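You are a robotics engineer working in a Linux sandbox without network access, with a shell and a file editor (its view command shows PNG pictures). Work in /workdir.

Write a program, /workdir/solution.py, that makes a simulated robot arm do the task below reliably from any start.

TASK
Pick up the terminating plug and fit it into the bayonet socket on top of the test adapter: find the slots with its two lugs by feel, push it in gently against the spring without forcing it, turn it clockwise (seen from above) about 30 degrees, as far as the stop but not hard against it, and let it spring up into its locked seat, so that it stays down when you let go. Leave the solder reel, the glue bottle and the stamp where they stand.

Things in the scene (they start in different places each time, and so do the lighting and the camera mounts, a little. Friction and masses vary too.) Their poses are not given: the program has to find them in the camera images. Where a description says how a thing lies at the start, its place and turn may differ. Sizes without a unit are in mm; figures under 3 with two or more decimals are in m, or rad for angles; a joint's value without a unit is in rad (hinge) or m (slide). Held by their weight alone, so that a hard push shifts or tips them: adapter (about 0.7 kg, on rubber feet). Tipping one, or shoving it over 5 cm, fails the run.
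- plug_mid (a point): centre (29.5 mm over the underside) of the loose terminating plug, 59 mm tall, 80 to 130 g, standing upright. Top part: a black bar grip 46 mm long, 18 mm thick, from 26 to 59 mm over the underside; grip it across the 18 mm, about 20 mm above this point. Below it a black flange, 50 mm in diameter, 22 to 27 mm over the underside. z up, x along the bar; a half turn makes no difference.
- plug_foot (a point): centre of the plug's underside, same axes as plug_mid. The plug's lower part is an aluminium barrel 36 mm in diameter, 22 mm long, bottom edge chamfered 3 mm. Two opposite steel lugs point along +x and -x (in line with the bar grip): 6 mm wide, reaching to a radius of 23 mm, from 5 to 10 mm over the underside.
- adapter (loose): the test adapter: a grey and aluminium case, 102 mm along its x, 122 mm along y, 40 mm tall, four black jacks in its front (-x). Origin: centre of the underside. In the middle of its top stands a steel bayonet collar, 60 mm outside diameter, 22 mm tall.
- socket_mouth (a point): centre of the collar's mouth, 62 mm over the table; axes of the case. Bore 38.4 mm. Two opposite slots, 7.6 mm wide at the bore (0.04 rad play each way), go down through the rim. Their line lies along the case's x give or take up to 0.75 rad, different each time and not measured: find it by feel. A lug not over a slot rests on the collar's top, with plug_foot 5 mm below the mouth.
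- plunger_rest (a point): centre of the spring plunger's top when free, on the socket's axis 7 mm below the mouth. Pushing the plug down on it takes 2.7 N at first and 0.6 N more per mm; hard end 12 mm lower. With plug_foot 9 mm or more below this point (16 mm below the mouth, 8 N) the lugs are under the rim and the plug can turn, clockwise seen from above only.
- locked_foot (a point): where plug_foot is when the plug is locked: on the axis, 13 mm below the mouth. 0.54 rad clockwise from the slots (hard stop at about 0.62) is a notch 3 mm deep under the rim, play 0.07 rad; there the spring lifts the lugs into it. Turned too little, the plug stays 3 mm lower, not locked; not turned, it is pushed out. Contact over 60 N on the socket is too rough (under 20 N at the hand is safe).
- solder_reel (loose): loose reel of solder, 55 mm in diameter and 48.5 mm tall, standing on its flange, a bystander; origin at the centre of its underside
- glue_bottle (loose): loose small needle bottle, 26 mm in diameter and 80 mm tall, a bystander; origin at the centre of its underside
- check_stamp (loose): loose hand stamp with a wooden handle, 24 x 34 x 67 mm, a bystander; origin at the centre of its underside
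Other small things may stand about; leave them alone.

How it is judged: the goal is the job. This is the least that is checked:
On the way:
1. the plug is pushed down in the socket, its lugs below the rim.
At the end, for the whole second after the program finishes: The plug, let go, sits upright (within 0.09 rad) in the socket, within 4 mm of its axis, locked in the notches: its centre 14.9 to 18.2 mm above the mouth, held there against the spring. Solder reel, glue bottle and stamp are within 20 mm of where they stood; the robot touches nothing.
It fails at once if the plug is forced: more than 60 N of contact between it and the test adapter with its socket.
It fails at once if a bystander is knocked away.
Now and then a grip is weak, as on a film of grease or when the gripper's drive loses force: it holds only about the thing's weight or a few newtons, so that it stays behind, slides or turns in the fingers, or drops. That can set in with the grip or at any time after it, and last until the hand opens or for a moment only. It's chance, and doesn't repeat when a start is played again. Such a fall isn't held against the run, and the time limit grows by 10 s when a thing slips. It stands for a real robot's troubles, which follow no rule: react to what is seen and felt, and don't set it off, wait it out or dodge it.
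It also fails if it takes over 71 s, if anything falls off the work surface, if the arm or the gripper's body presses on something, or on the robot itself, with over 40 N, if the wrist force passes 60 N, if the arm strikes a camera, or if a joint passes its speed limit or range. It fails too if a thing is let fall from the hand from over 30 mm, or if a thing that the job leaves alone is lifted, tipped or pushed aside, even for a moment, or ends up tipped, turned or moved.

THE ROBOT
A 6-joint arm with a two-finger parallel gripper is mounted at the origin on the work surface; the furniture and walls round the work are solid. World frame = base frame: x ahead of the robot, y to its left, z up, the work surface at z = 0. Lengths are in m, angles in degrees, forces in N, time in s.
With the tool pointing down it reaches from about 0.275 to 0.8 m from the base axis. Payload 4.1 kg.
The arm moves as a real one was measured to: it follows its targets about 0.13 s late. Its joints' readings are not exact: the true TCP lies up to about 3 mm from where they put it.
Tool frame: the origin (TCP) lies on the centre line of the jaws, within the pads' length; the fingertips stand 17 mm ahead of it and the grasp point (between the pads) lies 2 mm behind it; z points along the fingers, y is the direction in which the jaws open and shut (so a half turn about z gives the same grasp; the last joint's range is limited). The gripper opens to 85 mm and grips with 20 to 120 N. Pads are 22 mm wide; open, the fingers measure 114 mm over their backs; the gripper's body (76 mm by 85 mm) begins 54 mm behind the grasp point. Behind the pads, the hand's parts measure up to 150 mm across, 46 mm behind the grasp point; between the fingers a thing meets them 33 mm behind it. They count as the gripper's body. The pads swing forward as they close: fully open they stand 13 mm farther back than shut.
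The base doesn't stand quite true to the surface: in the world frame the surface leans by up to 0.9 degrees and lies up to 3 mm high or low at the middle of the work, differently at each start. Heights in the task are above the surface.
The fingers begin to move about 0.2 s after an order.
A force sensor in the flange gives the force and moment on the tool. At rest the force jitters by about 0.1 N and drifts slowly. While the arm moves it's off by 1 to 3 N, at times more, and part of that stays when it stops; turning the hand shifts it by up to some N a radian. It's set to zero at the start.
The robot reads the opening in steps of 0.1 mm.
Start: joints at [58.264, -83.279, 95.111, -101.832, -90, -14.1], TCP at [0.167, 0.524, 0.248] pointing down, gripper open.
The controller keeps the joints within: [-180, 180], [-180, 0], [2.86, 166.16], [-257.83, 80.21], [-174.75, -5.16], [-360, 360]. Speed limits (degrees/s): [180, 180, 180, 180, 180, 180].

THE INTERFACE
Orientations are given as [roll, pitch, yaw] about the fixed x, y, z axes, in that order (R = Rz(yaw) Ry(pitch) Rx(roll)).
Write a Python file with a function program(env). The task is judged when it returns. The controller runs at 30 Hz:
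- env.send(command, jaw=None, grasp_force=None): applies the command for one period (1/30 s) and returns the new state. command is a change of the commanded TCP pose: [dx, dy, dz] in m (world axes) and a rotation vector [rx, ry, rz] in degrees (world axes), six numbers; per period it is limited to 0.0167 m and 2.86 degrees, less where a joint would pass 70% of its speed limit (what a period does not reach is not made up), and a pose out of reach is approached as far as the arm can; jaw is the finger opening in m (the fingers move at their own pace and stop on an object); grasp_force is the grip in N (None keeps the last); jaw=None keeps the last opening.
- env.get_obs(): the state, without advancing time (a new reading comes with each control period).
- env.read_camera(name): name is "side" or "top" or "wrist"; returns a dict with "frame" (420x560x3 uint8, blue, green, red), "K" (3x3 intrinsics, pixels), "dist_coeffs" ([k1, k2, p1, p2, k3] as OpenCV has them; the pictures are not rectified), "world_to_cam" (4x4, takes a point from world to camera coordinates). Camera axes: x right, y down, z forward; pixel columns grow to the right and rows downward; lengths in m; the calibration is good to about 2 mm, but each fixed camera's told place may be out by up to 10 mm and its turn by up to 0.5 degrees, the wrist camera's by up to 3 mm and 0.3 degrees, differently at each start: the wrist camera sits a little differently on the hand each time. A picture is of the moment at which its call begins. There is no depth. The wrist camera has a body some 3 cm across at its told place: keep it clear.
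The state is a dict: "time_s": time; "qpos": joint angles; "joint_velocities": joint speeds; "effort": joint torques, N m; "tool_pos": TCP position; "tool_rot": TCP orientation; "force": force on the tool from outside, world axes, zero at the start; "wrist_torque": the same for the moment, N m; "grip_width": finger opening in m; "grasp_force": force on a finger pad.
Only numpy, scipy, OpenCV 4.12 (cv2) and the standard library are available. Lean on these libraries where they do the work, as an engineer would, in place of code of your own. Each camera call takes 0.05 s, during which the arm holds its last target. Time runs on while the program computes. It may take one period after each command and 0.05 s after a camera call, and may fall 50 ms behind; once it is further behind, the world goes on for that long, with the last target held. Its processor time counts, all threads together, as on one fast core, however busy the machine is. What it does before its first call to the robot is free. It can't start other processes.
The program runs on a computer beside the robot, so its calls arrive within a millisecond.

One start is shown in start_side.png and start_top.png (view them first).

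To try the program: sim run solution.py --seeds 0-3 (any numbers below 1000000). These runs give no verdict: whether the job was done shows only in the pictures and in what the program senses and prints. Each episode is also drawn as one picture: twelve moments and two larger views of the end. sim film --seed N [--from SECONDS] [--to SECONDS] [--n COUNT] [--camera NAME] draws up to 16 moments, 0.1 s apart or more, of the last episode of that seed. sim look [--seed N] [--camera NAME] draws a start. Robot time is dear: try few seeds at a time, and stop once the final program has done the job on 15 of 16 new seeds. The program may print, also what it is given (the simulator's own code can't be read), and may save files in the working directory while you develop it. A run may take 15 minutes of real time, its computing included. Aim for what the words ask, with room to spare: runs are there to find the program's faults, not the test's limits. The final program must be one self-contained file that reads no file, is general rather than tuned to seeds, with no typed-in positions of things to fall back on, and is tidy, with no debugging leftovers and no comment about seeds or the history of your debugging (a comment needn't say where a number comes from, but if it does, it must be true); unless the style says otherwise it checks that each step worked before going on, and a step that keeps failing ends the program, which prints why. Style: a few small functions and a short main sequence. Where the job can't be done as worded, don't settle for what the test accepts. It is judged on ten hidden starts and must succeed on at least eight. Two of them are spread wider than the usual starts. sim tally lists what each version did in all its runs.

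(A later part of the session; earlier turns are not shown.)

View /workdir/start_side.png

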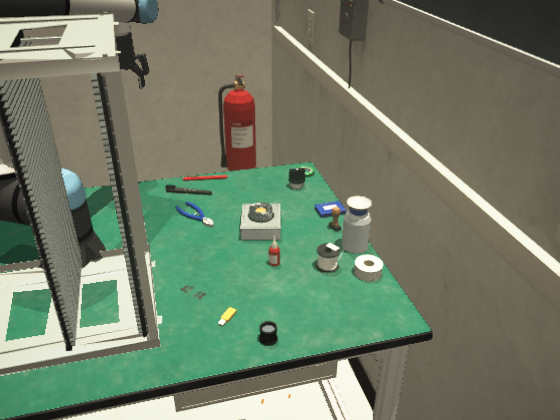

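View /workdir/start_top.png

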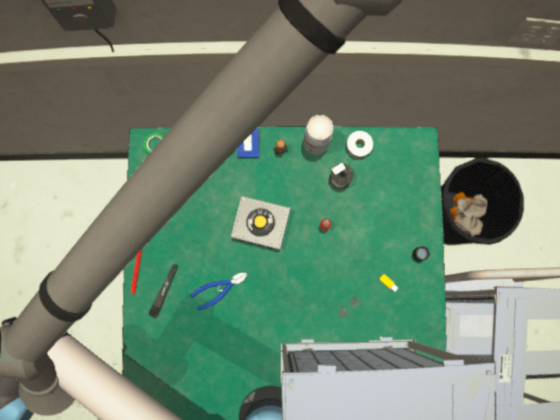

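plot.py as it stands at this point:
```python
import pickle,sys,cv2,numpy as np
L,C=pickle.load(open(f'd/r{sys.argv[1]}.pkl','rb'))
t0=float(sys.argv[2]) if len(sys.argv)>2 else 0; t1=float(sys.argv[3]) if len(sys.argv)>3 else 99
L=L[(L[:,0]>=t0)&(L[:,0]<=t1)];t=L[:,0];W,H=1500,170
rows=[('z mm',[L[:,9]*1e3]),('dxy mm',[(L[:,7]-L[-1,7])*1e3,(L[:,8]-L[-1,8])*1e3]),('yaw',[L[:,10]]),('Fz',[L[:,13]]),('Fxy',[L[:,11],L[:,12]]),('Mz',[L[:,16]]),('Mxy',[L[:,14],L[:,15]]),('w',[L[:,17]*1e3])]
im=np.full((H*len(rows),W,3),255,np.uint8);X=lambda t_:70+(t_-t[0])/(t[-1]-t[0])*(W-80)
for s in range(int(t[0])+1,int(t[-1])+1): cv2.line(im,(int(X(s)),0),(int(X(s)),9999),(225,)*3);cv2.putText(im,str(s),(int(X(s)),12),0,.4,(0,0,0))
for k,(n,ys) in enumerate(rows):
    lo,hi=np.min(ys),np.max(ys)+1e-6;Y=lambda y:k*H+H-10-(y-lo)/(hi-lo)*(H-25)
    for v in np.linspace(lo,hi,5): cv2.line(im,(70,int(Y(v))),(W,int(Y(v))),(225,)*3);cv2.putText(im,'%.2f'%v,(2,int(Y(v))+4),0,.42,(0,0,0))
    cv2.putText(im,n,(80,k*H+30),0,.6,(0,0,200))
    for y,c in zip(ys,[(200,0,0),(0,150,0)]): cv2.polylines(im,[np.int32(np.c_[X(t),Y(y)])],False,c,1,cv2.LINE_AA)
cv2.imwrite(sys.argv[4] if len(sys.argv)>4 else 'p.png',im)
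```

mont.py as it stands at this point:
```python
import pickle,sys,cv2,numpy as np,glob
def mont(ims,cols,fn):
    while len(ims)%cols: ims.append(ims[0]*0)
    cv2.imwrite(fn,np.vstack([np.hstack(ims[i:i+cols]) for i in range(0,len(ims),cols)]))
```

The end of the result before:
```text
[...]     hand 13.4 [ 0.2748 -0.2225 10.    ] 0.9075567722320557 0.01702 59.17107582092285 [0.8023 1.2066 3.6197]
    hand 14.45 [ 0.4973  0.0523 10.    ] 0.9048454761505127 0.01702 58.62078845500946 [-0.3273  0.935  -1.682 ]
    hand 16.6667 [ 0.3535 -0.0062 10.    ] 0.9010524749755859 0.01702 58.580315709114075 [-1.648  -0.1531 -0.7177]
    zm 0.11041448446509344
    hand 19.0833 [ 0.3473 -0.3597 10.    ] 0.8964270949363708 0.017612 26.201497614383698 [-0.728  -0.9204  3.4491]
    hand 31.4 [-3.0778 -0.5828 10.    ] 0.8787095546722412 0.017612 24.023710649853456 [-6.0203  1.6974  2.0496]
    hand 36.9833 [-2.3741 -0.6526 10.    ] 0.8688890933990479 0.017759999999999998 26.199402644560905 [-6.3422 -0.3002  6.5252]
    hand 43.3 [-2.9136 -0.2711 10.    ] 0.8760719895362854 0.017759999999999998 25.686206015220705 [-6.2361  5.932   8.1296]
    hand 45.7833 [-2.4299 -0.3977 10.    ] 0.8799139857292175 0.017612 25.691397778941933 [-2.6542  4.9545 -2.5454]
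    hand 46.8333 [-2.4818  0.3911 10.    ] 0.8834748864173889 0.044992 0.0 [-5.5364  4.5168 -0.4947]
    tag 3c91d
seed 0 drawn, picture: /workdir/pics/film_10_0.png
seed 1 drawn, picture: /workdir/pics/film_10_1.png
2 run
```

```bash
cd /workdir; python3 plot.py 94fd1 16 47 p.png; python3 plot.py 3c91d 16 47 p2.png
```

View /workdir/p.png

View /workdir/p2.png

View /workdir/pics/film_10_1.png

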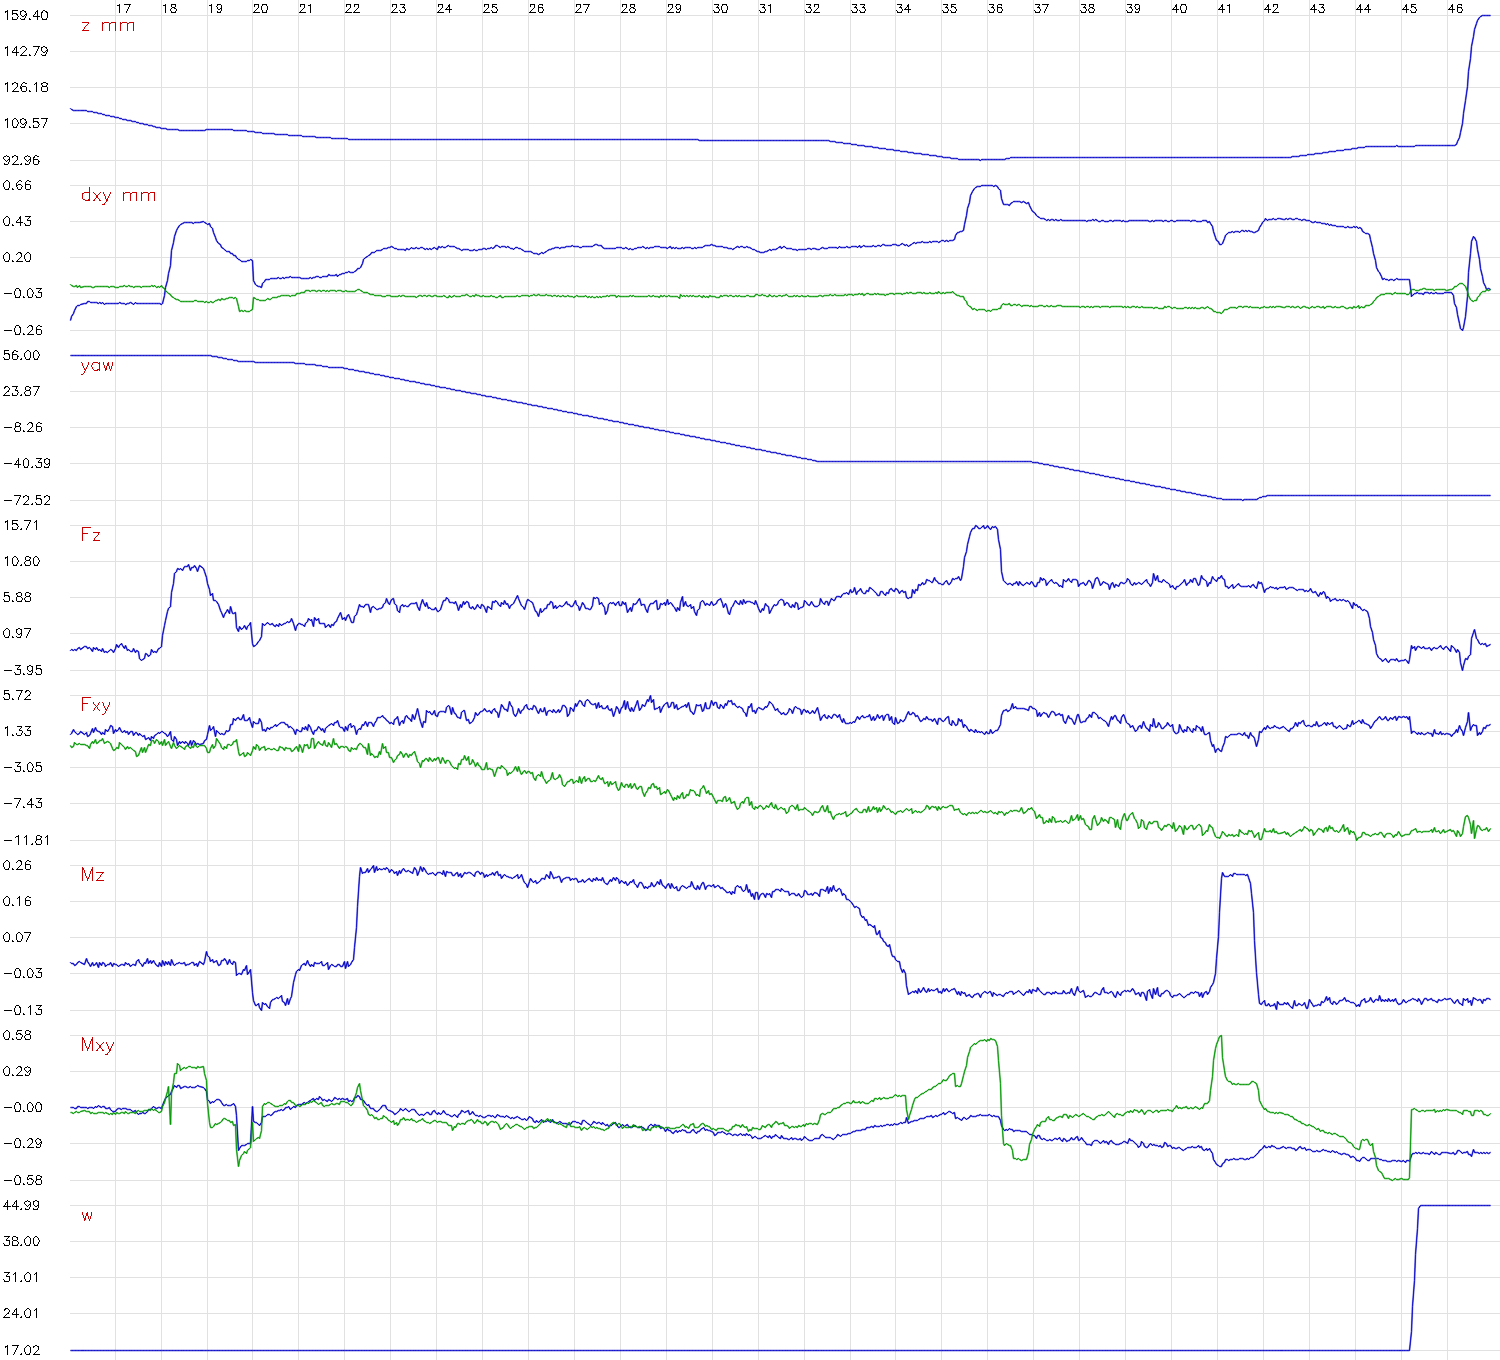

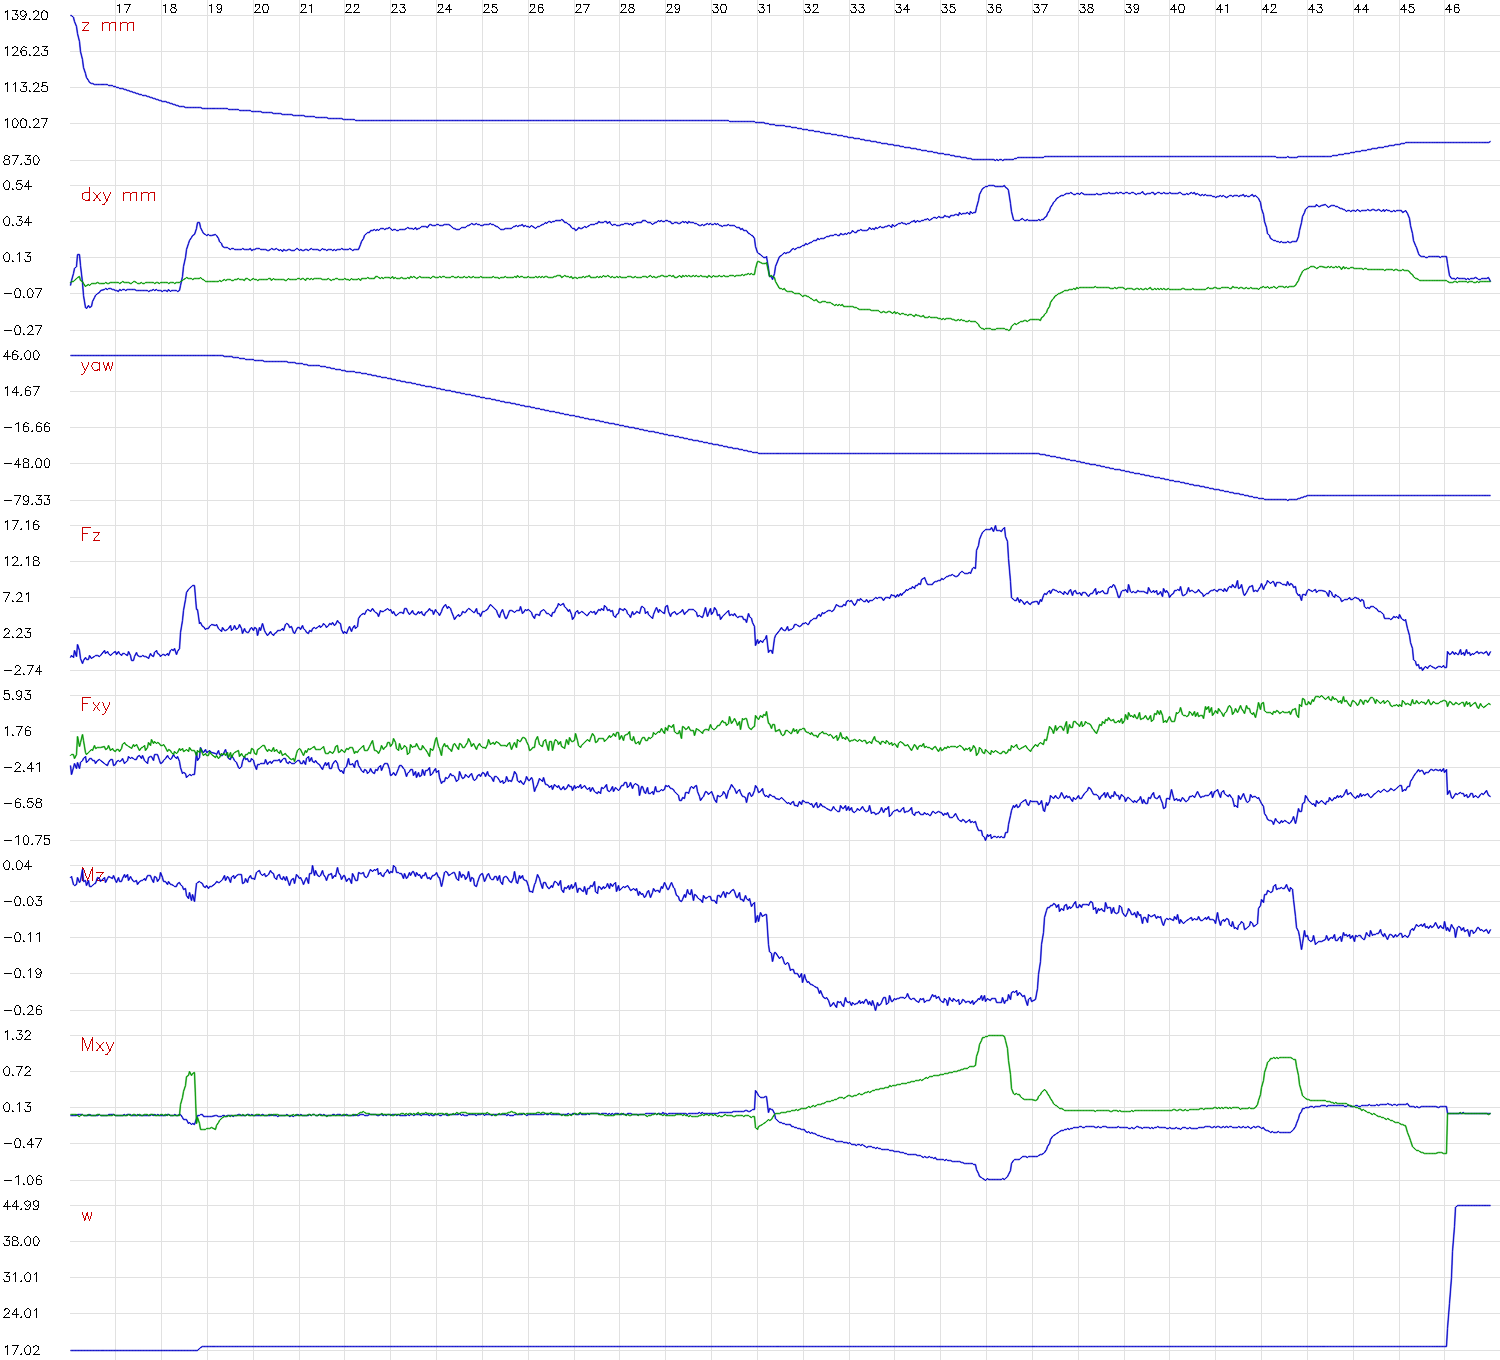

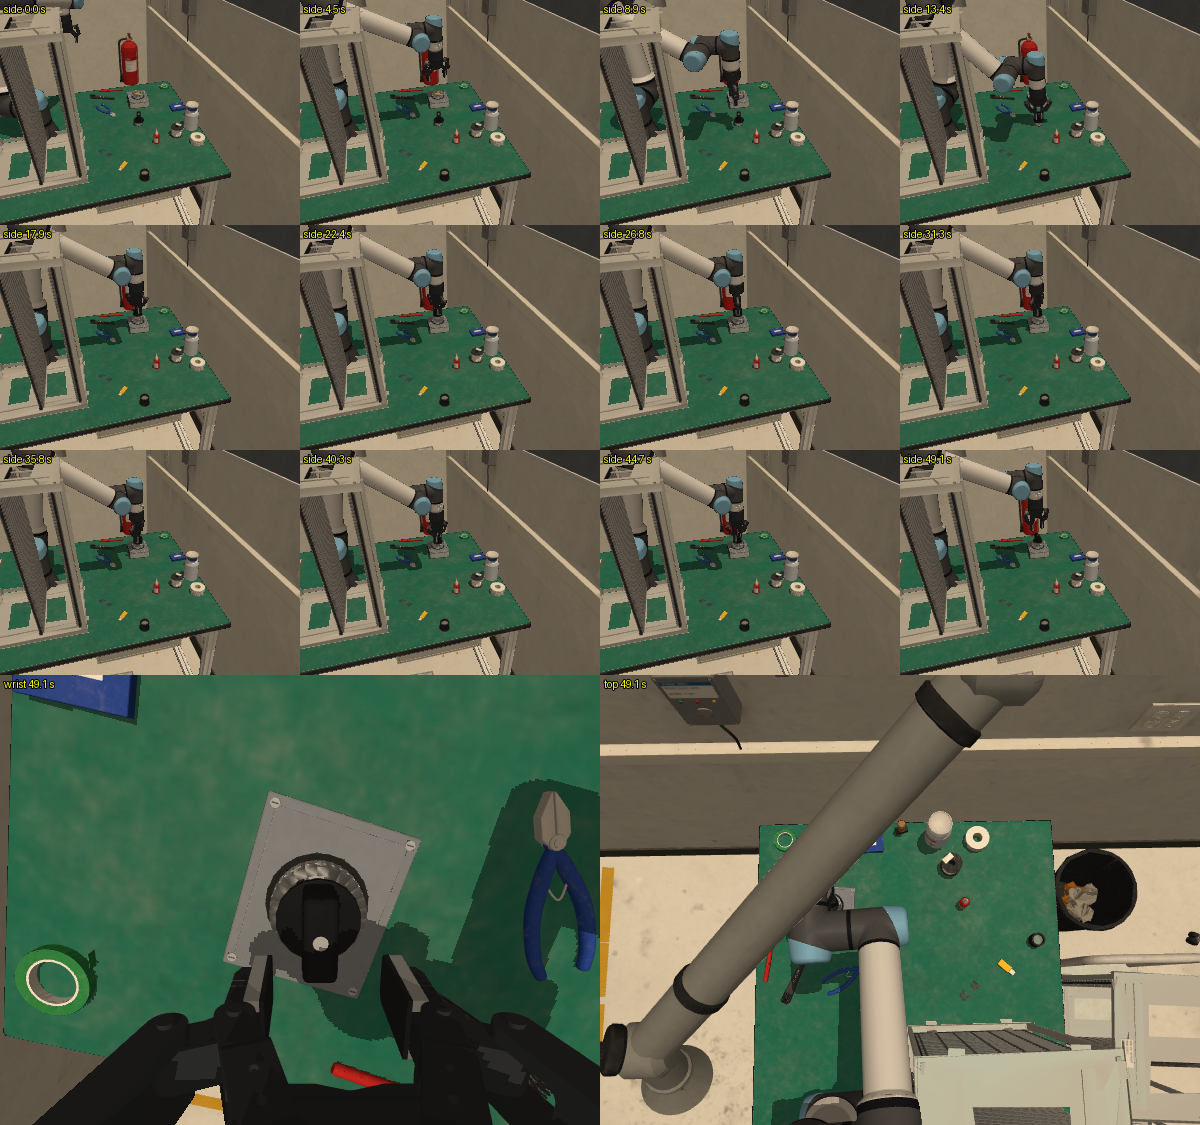

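```bash
cd /workdir; cat > tab.py <<'E'
import pickle,sys,numpy as np
L,C=pickle.load(open(f'd/r{sys.argv[1]}.pkl','rb'))
for w in sys.argv[2:]:
    a,b,k=map(float,w.split(':'));print('t x y z yaw | F | M | w g')
    for r in L[(L[:,0]>=a)&(L[:,0]<=b)][::int(k)]: print('%.2f %.2f %.2f %.2f %.1f | %.1f %.1f %.1f | %.2f %.2f %.3f | %.1f %.0f'%(r[0],*(r[7:10]*1e3),*r[10:17],r[17]*1e3,r[18]))
E
python3 tab.py 94fd1 17.8:22.6:3 35.2:36:3 40.5:41.3:2 43.8:44.6:2; python3 tab.py 3c91d 18.3:19:2 22:22.6:3 30.2:32:2 35.5:36:3 41.7:42.3:2 44.8:45.5:3
python3 -c "
from mont import *
ims=[]
for t in ('94fd1','3c91d'):
    L,C=pickle.load(open(f'd/r{t}.pkl','rb'));ims+=[C[i]['frame'] for i in (7,9,-1)]
mont(ims,3,'m.png')"
```

View /workdir/m.png

```text
t x y z yaw | F | M | w g
17.80 558.20 -3.26 108.56 56.0 | 0.7 0.2 -1.2 | -0.01 -0.01 -0.005 | 17.0 59
17.90 558.20 -3.27 108.07 56.0 | 0.9 0.3 -1.6 | -0.01 -0.03 -0.009 | 17.0 59
18.00 558.20 -3.26 107.56 56.0 | 1.3 0.1 -0.8 | -0.01 -0.04 -0.013 | 17.0 59
18.10 558.30 -3.29 107.21 56.0 | 1.0 -0.4 2.7 | 0.07 0.07 -0.001 | 17.0 59
18.20 558.44 -3.32 106.95 56.0 | 1.3 -0.5 4.7 | 0.10 -0.14 -0.010 | 17.0 59
18.30 558.63 -3.34 106.76 56.0 | 0.7 -0.4 9.1 | 0.18 0.27 -0.011 | 17.0 60
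18.40 558.69 -3.35 106.71 56.0 | 0.1 -0.4 9.7 | 0.17 0.34 -0.001 | 17.0 60
18.50 558.71 -3.36 106.69 56.0 | -0.2 -0.8 10.1 | 0.17 0.32 -0.002 | 17.0 60
18.60 558.71 -3.36 106.70 56.0 | -0.4 -0.5 10.4 | 0.16 0.32 -0.008 | 17.0 60
18.70 558.71 -3.36 106.69 56.0 | 0.2 -0.6 9.9 | 0.16 0.32 -0.002 | 17.0 60
18.80 558.71 -3.36 106.69 56.0 | -0.1 -0.6 9.4 | 0.17 0.33 -0.012 | 17.0 60
18.95 558.71 -3.37 106.71 56.0 | 0.2 -0.4 9.4 | 0.15 0.27 0.001 | 17.0 60
19.05 558.70 -3.37 106.80 55.5 | 2.0 -1.2 7.0 | 0.04 -0.12 0.010 | 17.0 60
19.15 558.65 -3.37 106.87 54.8 | 1.9 -0.8 5.5 | 0.04 -0.16 -0.002 | 17.0 60
19.25 558.58 -3.35 106.88 54.0 | 1.2 0.1 4.9 | 0.06 -0.13 -0.010 | 17.0 60
19.35 558.55 -3.34 106.86 53.2 | 1.0 -0.9 3.2 | 0.01 -0.09 0.002 | 17.0 60
19.45 558.53 -3.34 106.81 52.4 | 1.3 -0.3 4.3 | 0.01 -0.11 -0.009 | 17.0 60
19.55 558.52 -3.34 106.73 51.6 | 2.1 -0.3 3.7 | 0.02 -0.12 -0.007 | 17.0 59
19.65 558.49 -3.34 106.64 50.8 | 2.9 0.3 1.8 | -0.06 -0.34 -0.039 | 17.0 59
19.75 558.47 -3.42 106.45 50.1 | 2.7 -1.5 1.6 | -0.31 -0.39 -0.034 | 17.0 59
19.85 558.46 -3.42 106.29 49.9 | 2.6 -1.6 1.6 | -0.30 -0.37 -0.011 | 17.0 59
19.95 558.48 -3.42 106.14 49.9 | 2.5 -1.6 2.6 | -0.29 -0.33 -0.021 | 17.0 59
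20.05 558.32 -3.34 105.76 49.8 | 2.2 -0.8 -0.6 | -0.12 -0.26 -0.120 | 17.0 59
20.15 558.31 -3.35 105.48 49.6 | 2.9 -1.0 0.0 | -0.14 -0.25 -0.124 | 17.0 59
20.25 558.34 -3.35 105.27 49.6 | 1.5 -0.5 2.1 | -0.07 0.03 -0.116 | 17.0 59
20.35 558.35 -3.34 105.08 49.6 | 1.5 -0.7 2.3 | -0.06 0.04 -0.126 | 17.0 59
20.45 558.36 -3.33 104.92 49.4 | 1.9 -0.7 2.1 | -0.04 0.01 -0.101 | 17.0 59
20.55 558.37 -3.33 104.77 49.4 | 2.1 -1.0 1.9 | -0.03 0.01 -0.099 | 17.0 59
20.65 558.36 -3.32 104.60 49.3 | 2.4 -0.7 2.2 | -0.03 0.02 -0.109 | 17.0 59
20.75 558.36 -3.32 104.44 49.3 | 2.2 -0.7 2.6 | -0.00 0.04 -0.101 | 17.0 59
20.85 558.37 -3.32 104.29 49.2 | 1.8 -1.1 3.0 | -0.01 0.03 -0.094 | 17.0 59
20.95 558.37 -3.31 104.14 48.6 | 1.5 -0.5 2.0 | 0.01 0.01 -0.027 | 17.0 59
21.05 558.36 -3.30 103.97 48.3 | 1.3 -0.8 2.2 | 0.02 0.01 -0.011 | 17.0 59
21.15 558.36 -3.29 103.81 47.9 | 1.9 -0.4 2.4 | 0.03 0.02 -0.011 | 17.0 59
21.25 558.36 -3.30 103.66 47.7 | 1.8 -0.6 2.8 | 0.05 0.04 -0.013 | 17.0 59
21.35 558.37 -3.29 103.53 47.2 | 1.4 -0.7 3.1 | 0.05 0.04 -0.002 | 17.0 59
21.45 558.37 -3.29 103.39 46.7 | 1.8 -0.1 2.4 | 0.08 0.03 -0.005 | 17.0 59
21.55 558.37 -3.29 103.27 46.0 | 1.2 0.2 2.3 | 0.06 0.01 -0.011 | 17.0 59
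21.65 558.38 -3.30 103.14 45.3 | 2.0 -0.0 2.2 | 0.06 0.02 -0.020 | 17.0 59
21.75 558.38 -3.29 102.99 45.1 | 2.0 0.5 2.1 | 0.06 0.02 -0.011 | 17.0 59
21.85 558.37 -3.29 102.82 45.0 | 2.6 -0.4 3.1 | 0.06 0.03 -0.008 | 17.0 59
21.95 558.39 -3.29 102.69 44.6 | 1.7 -0.5 2.9 | 0.07 0.05 -0.013 | 17.0 59
22.05 558.40 -3.30 102.60 43.8 | 1.4 -0.6 3.5 | 0.07 0.04 0.001 | 17.0 59
22.15 558.40 -3.30 102.48 43.1 | 1.7 -0.6 2.6 | 0.04 0.01 -0.003 | 17.0 59
22.25 558.41 -3.29 102.40 42.3 | 1.0 -0.9 3.6 | 0.08 0.12 0.092 | 17.0 59
22.35 558.43 -3.29 102.36 41.5 | 1.6 -0.1 4.7 | 0.06 0.14 0.253 | 17.0 59
22.45 558.49 -3.30 102.36 40.7 | 2.5 -0.6 4.9 | 0.03 -0.01 0.241 | 17.0 59
22.55 558.51 -3.31 102.35 39.9 | 2.4 -1.5 3.8 | -0.01 -0.06 0.249 | 17.0 59
t x y z yaw | F | M | w g
35.20 558.60 -3.30 93.84 -38.4 | 2.1 -7.6 8.0 | -0.04 0.26 -0.077 | 17.0 60
35.30 558.63 -3.31 93.57 -38.4 | 2.1 -8.1 8.5 | -0.09 0.16 -0.077 | 17.0 60
35.40 558.66 -3.33 93.29 -38.4 | 2.6 -8.5 8.1 | -0.10 0.17 -0.092 | 17.0 60
35.50 558.70 -3.35 93.07 -38.4 | 2.1 -8.6 11.3 | -0.09 0.28 -0.084 | 17.0 60
35.60 558.84 -3.39 93.00 -38.4 | 1.3 -8.5 14.2 | -0.08 0.44 -0.089 | 17.0 61
35.70 558.92 -3.41 92.97 -38.4 | 1.2 -8.6 15.2 | -0.07 0.51 -0.088 | 17.0 61
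35.80 558.94 -3.41 92.97 -38.4 | 1.3 -8.5 15.2 | -0.06 0.53 -0.086 | 17.0 61
35.90 558.94 -3.41 92.97 -38.4 | 1.0 -8.5 15.6 | -0.06 0.53 -0.084 | 17.0 61
36.00 558.95 -3.41 92.97 -38.4 | 1.0 -8.5 15.7 | -0.07 0.55 -0.087 | 17.0 61
t x y z yaw | F | M | w g
40.52 558.72 -3.40 93.98 -67.1 | 1.5 -10.5 8.4 | -0.32 0.00 -0.080 | 17.0 60
40.58 558.72 -3.40 93.97 -67.6 | 1.8 -10.0 7.6 | -0.31 -0.01 -0.082 | 17.0 60
40.65 558.72 -3.40 93.97 -68.1 | 1.3 -10.3 8.8 | -0.31 0.00 -0.083 | 17.0 60
40.72 558.72 -3.40 93.97 -68.7 | 1.0 -11.0 8.3 | -0.35 0.03 -0.085 | 17.0 60
40.78 558.71 -3.39 93.98 -69.2 | 1.1 -10.8 7.4 | -0.35 0.03 -0.090 | 17.0 60
40.85 558.71 -3.40 93.97 -69.7 | 0.2 -10.2 7.8 | -0.35 0.13 -0.069 | 17.0 60
40.92 558.65 -3.42 93.95 -70.3 | -0.3 -10.8 8.5 | -0.42 0.37 -0.057 | 17.0 60
40.98 558.60 -3.43 93.92 -70.8 | -0.9 -11.5 8.0 | -0.46 0.50 0.008 | 17.0 60
41.05 558.58 -3.43 93.91 -71.3 | -1.0 -11.6 8.5 | -0.48 0.57 0.132 | 17.0 60
41.12 558.58 -3.43 93.93 -71.9 | -0.6 -10.7 8.4 | -0.46 0.40 0.240 | 17.0 60
41.18 558.63 -3.41 93.94 -72.2 | 0.7 -11.3 7.4 | -0.42 0.25 0.230 | 17.0 60
41.25 558.65 -3.40 93.94 -72.4 | 0.7 -11.1 7.1 | -0.43 0.20 0.231 | 17.0 60
t x y z yaw | F | M | w g
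43.80 558.68 -3.40 97.71 -68.5 | 1.7 -10.4 5.4 | -0.38 -0.26 -0.107 | 17.0 60
43.87 558.68 -3.39 97.90 -68.5 | 1.9 -11.1 5.2 | -0.39 -0.28 -0.108 | 17.0 60
43.93 558.68 -3.40 98.10 -68.5 | 2.6 -10.9 4.4 | -0.40 -0.30 -0.110 | 17.0 60
44.00 558.68 -3.39 98.29 -68.5 | 2.4 -11.3 4.8 | -0.41 -0.33 -0.116 | 17.0 60
44.07 558.68 -3.39 98.48 -68.5 | 2.6 -11.5 4.5 | -0.43 -0.34 -0.116 | 17.0 59
44.13 558.67 -3.39 98.68 -68.5 | 2.3 -11.4 4.3 | -0.41 -0.26 -0.105 | 17.0 59
44.20 558.65 -3.40 98.85 -68.5 | 2.3 -10.9 4.2 | -0.41 -0.26 -0.101 | 17.0 59
44.27 558.64 -3.39 99.05 -68.5 | 2.1 -11.1 3.9 | -0.43 -0.26 -0.109 | 17.0 59
44.33 558.61 -3.38 99.20 -68.5 | 1.7 -11.4 2.0 | -0.41 -0.31 -0.097 | 17.0 59
44.40 558.51 -3.36 99.27 -68.5 | 2.3 -11.2 0.2 | -0.41 -0.36 -0.111 | 17.0 59
44.47 558.43 -3.33 99.32 -68.5 | 2.6 -11.2 -1.7 | -0.41 -0.47 -0.103 | 17.0 59
44.53 558.40 -3.32 99.37 -68.5 | 3.2 -10.9 -2.4 | -0.42 -0.52 -0.092 | 17.0 59
44.60 558.35 -3.31 99.37 -68.5 | 2.8 -11.1 -2.8 | -0.42 -0.54 -0.102 | 17.0 59
t x y z yaw | F | M | w g
18.32 484.74 167.05 106.90 46.0 | -1.3 -0.8 -0.6 | -0.00 -0.00 -0.004 | 17.0 59
18.38 484.74 167.06 106.56 46.0 | -1.7 -0.2 0.2 | 0.01 0.00 0.006 | 17.0 59
18.45 484.82 167.07 106.35 46.0 | -3.1 -0.3 4.0 | -0.03 0.29 -0.004 | 17.0 59
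18.52 484.92 167.07 106.20 46.0 | -3.0 -0.4 7.0 | -0.07 0.49 -0.007 | 17.0 59
18.58 485.00 167.08 106.10 46.0 | -3.3 -0.6 8.4 | -0.13 0.66 -0.029 | 17.0 60
18.65 485.03 167.08 106.08 46.0 | -3.3 -0.5 8.7 | -0.14 0.66 -0.034 | 17.0 60
18.72 485.05 167.08 106.07 46.0 | -3.3 -0.5 8.8 | -0.15 0.69 -0.036 | 17.0 60
18.78 485.12 167.08 106.02 46.0 | -1.6 -0.4 5.5 | -0.00 -0.03 0.004 | 17.0 60
18.85 485.09 167.08 105.95 46.0 | -0.1 -0.3 3.8 | 0.02 -0.24 0.006 | 17.5 30
18.92 485.06 167.07 105.87 46.0 | -0.7 -1.1 3.2 | -0.02 -0.23 -0.003 | 17.6 26
18.98 485.04 167.06 105.84 46.0 | -0.7 -1.0 3.0 | -0.01 -0.21 -0.001 | 17.6 26
t x y z yaw | F | M | w g
22.00 484.97 167.08 101.92 32.3 | -2.6 -0.7 2.6 | 0.01 0.02 0.021 | 17.6 26
22.10 484.97 167.07 101.79 31.8 | -2.0 -0.1 3.2 | 0.00 0.00 0.014 | 17.6 26
22.20 484.97 167.07 101.63 31.4 | -2.4 -0.8 3.3 | -0.00 0.01 0.015 | 17.6 26
22.30 484.97 167.08 101.49 30.8 | -2.2 -0.4 4.3 | -0.00 0.04 0.026 | 17.6 26
22.40 485.03 167.08 101.46 30.1 | -3.0 0.1 5.0 | 0.01 0.06 0.027 | 17.6 26
22.50 485.06 167.08 101.44 29.3 | -3.1 -0.5 5.6 | 0.00 0.03 0.017 | 17.6 26
22.60 485.07 167.08 101.44 28.5 | -2.9 0.7 5.7 | 0.01 0.02 0.028 | 17.6 26
t x y z yaw | F | M | w g
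30.20 485.10 167.09 101.31 -32.3 | -5.8 2.6 4.2 | 0.05 -0.01 -0.027 | 17.6 26
30.27 485.10 167.09 101.29 -32.8 | -5.1 2.7 4.8 | 0.04 -0.01 -0.013 | 17.6 26
30.33 485.10 167.09 101.27 -33.3 | -6.0 2.4 5.1 | 0.05 -0.00 -0.017 | 17.6 26
30.40 485.10 167.09 101.25 -33.9 | -5.0 3.5 4.8 | 0.05 -0.01 -0.018 | 17.6 26
30.47 485.10 167.10 101.24 -34.4 | -4.7 3.0 4.7 | 0.06 -0.01 -0.011 | 17.6 26
30.53 485.09 167.10 101.21 -34.9 | -5.4 2.8 4.7 | 0.06 -0.01 -0.028 | 17.6 26
30.60 485.09 167.10 101.20 -35.5 | -5.0 2.9 4.6 | 0.07 -0.01 -0.017 | 17.6 26
30.67 485.08 167.10 101.16 -36.0 | -5.8 3.2 4.6 | 0.07 -0.01 -0.032 | 17.6 26
30.73 485.08 167.10 101.14 -36.5 | -5.8 3.3 4.2 | 0.08 -0.01 -0.022 | 17.6 26
30.80 485.06 167.11 101.09 -37.1 | -5.5 2.3 5.0 | 0.07 -0.01 -0.033 | 17.6 26
30.87 485.05 167.10 101.03 -37.6 | -5.7 2.0 4.3 | 0.08 -0.03 -0.046 | 17.6 26
30.93 485.03 167.10 100.97 -38.1 | -5.1 2.3 3.2 | 0.10 -0.02 -0.037 | 17.6 26
31.00 484.95 167.17 100.82 -38.7 | -4.8 3.2 1.4 | 0.36 -0.23 -0.064 | 17.6 24
31.07 484.94 167.16 100.71 -39.1 | -5.1 3.6 1.3 | 0.30 -0.16 -0.059 | 17.6 24
31.13 484.92 167.16 100.55 -39.2 | -5.4 3.6 1.3 | 0.30 -0.13 -0.064 | 17.6 24
31.20 484.93 167.17 100.40 -39.3 | -5.6 4.0 2.0 | 0.31 -0.10 -0.063 | 17.6 25
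31.27 484.82 167.09 100.12 -39.3 | -5.5 2.6 -0.1 | 0.11 -0.08 -0.142 | 17.6 24
31.33 484.80 167.09 99.93 -39.3 | -5.8 2.5 -0.4 | 0.10 -0.04 -0.161 | 17.6 24
31.40 484.87 167.06 99.81 -39.3 | -6.0 1.7 2.0 | -0.05 0.03 -0.144 | 17.6 24
31.52 484.93 167.02 99.62 -39.3 | -5.9 1.4 3.1 | -0.11 0.05 -0.151 | 17.6 24
31.58 484.95 167.02 99.49 -39.3 | -6.2 1.4 2.7 | -0.14 0.04 -0.167 | 17.6 24
31.65 484.95 167.01 99.32 -39.3 | -6.6 1.9 3.2 | -0.15 0.06 -0.164 | 17.6 26
31.72 484.96 167.00 99.13 -39.3 | -6.6 1.5 2.9 | -0.16 0.07 -0.182 | 17.6 26
31.78 484.97 167.00 98.96 -39.3 | -6.4 2.0 3.1 | -0.18 0.07 -0.179 | 17.6 26
31.85 484.97 166.99 98.76 -39.3 | -6.8 2.0 3.5 | -0.20 0.09 -0.188 | 17.6 26
31.92 484.98 166.99 98.58 -39.3 | -6.3 2.0 3.2 | -0.22 0.09 -0.196 | 17.6 27
31.98 484.99 166.98 98.38 -39.3 | -6.2 2.1 3.6 | -0.23 0.11 -0.206 | 17.6 27
t x y z yaw | F | M | w g
35.52 485.17 166.85 88.14 -39.4 | -8.5 -0.5 10.5 | -0.78 0.76 -0.245 | 17.8 26
35.62 485.17 166.84 87.84 -39.4 | -8.4 -0.1 10.6 | -0.79 0.79 -0.247 | 17.8 26
35.72 485.17 166.84 87.55 -39.4 | -8.7 0.1 11.3 | -0.80 0.81 -0.253 | 17.8 26
35.82 485.24 166.82 87.35 -39.4 | -9.7 -0.7 14.4 | -0.96 1.07 -0.240 | 17.8 27
35.92 485.31 166.80 87.31 -39.4 | -10.2 -0.7 16.1 | -1.04 1.28 -0.245 | 17.8 26
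t x y z yaw | F | M | w g
41.70 485.27 167.02 88.49 -75.7 | -6.4 4.4 8.2 | -0.18 0.12 -0.089 | 17.8 26
41.77 485.27 167.03 88.50 -76.3 | -5.5 3.9 8.7 | -0.21 0.12 -0.077 | 17.8 26
41.83 485.26 167.02 88.49 -76.8 | -5.8 3.9 8.1 | -0.18 0.11 -0.088 | 17.8 26
41.90 485.26 167.02 88.49 -77.3 | -6.0 4.4 8.1 | -0.19 0.17 -0.081 | 17.8 26
41.97 485.23 167.03 88.48 -77.9 | -6.3 4.3 8.7 | -0.21 0.34 -0.044 | 17.8 26
42.03 485.16 167.03 88.45 -78.4 | -6.9 5.0 8.3 | -0.20 0.57 -0.038 | 17.8 26
42.10 485.09 167.03 88.41 -78.9 | -8.0 3.9 9.1 | -0.24 0.81 -0.021 | 17.8 26
42.17 485.04 167.02 88.39 -79.2 | -8.5 4.0 9.2 | -0.26 0.90 -0.014 | 17.8 26
42.23 485.02 167.03 88.38 -79.3 | -8.6 3.7 9.4 | -0.27 0.93 -0.014 | 17.8 26
42.30 485.02 167.03 88.38 -79.3 | -8.3 3.9 8.8 | -0.28 0.93 -0.000 | 17.8 26
t x y z yaw | F | M | w g
44.82 485.18 167.13 92.42 -75.3 | -4.8 4.7 4.2 | 0.18 -0.09 -0.104 | 17.8 26
44.92 485.18 167.13 92.72 -75.3 | -5.0 4.8 4.4 | 0.17 -0.11 -0.105 | 17.8 26
45.02 485.19 167.12 93.01 -75.3 | -4.5 4.8 4.8 | 0.18 -0.14 -0.103 | 17.8 26
45.12 485.18 167.12 93.31 -75.3 | -5.0 5.1 4.1 | 0.18 -0.17 -0.107 | 17.8 26
45.22 485.14 167.12 93.54 -75.3 | -4.6 4.8 1.9 | 0.15 -0.36 -0.105 | 17.6 26
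45.32 485.02 167.09 93.64 -75.3 | -3.4 4.9 -1.3 | 0.14 -0.52 -0.096 | 17.6 26
45.42 484.95 167.07 93.69 -75.3 | -2.7 4.9 -2.0 | 0.13 -0.58 -0.088 | 17.6 26
```

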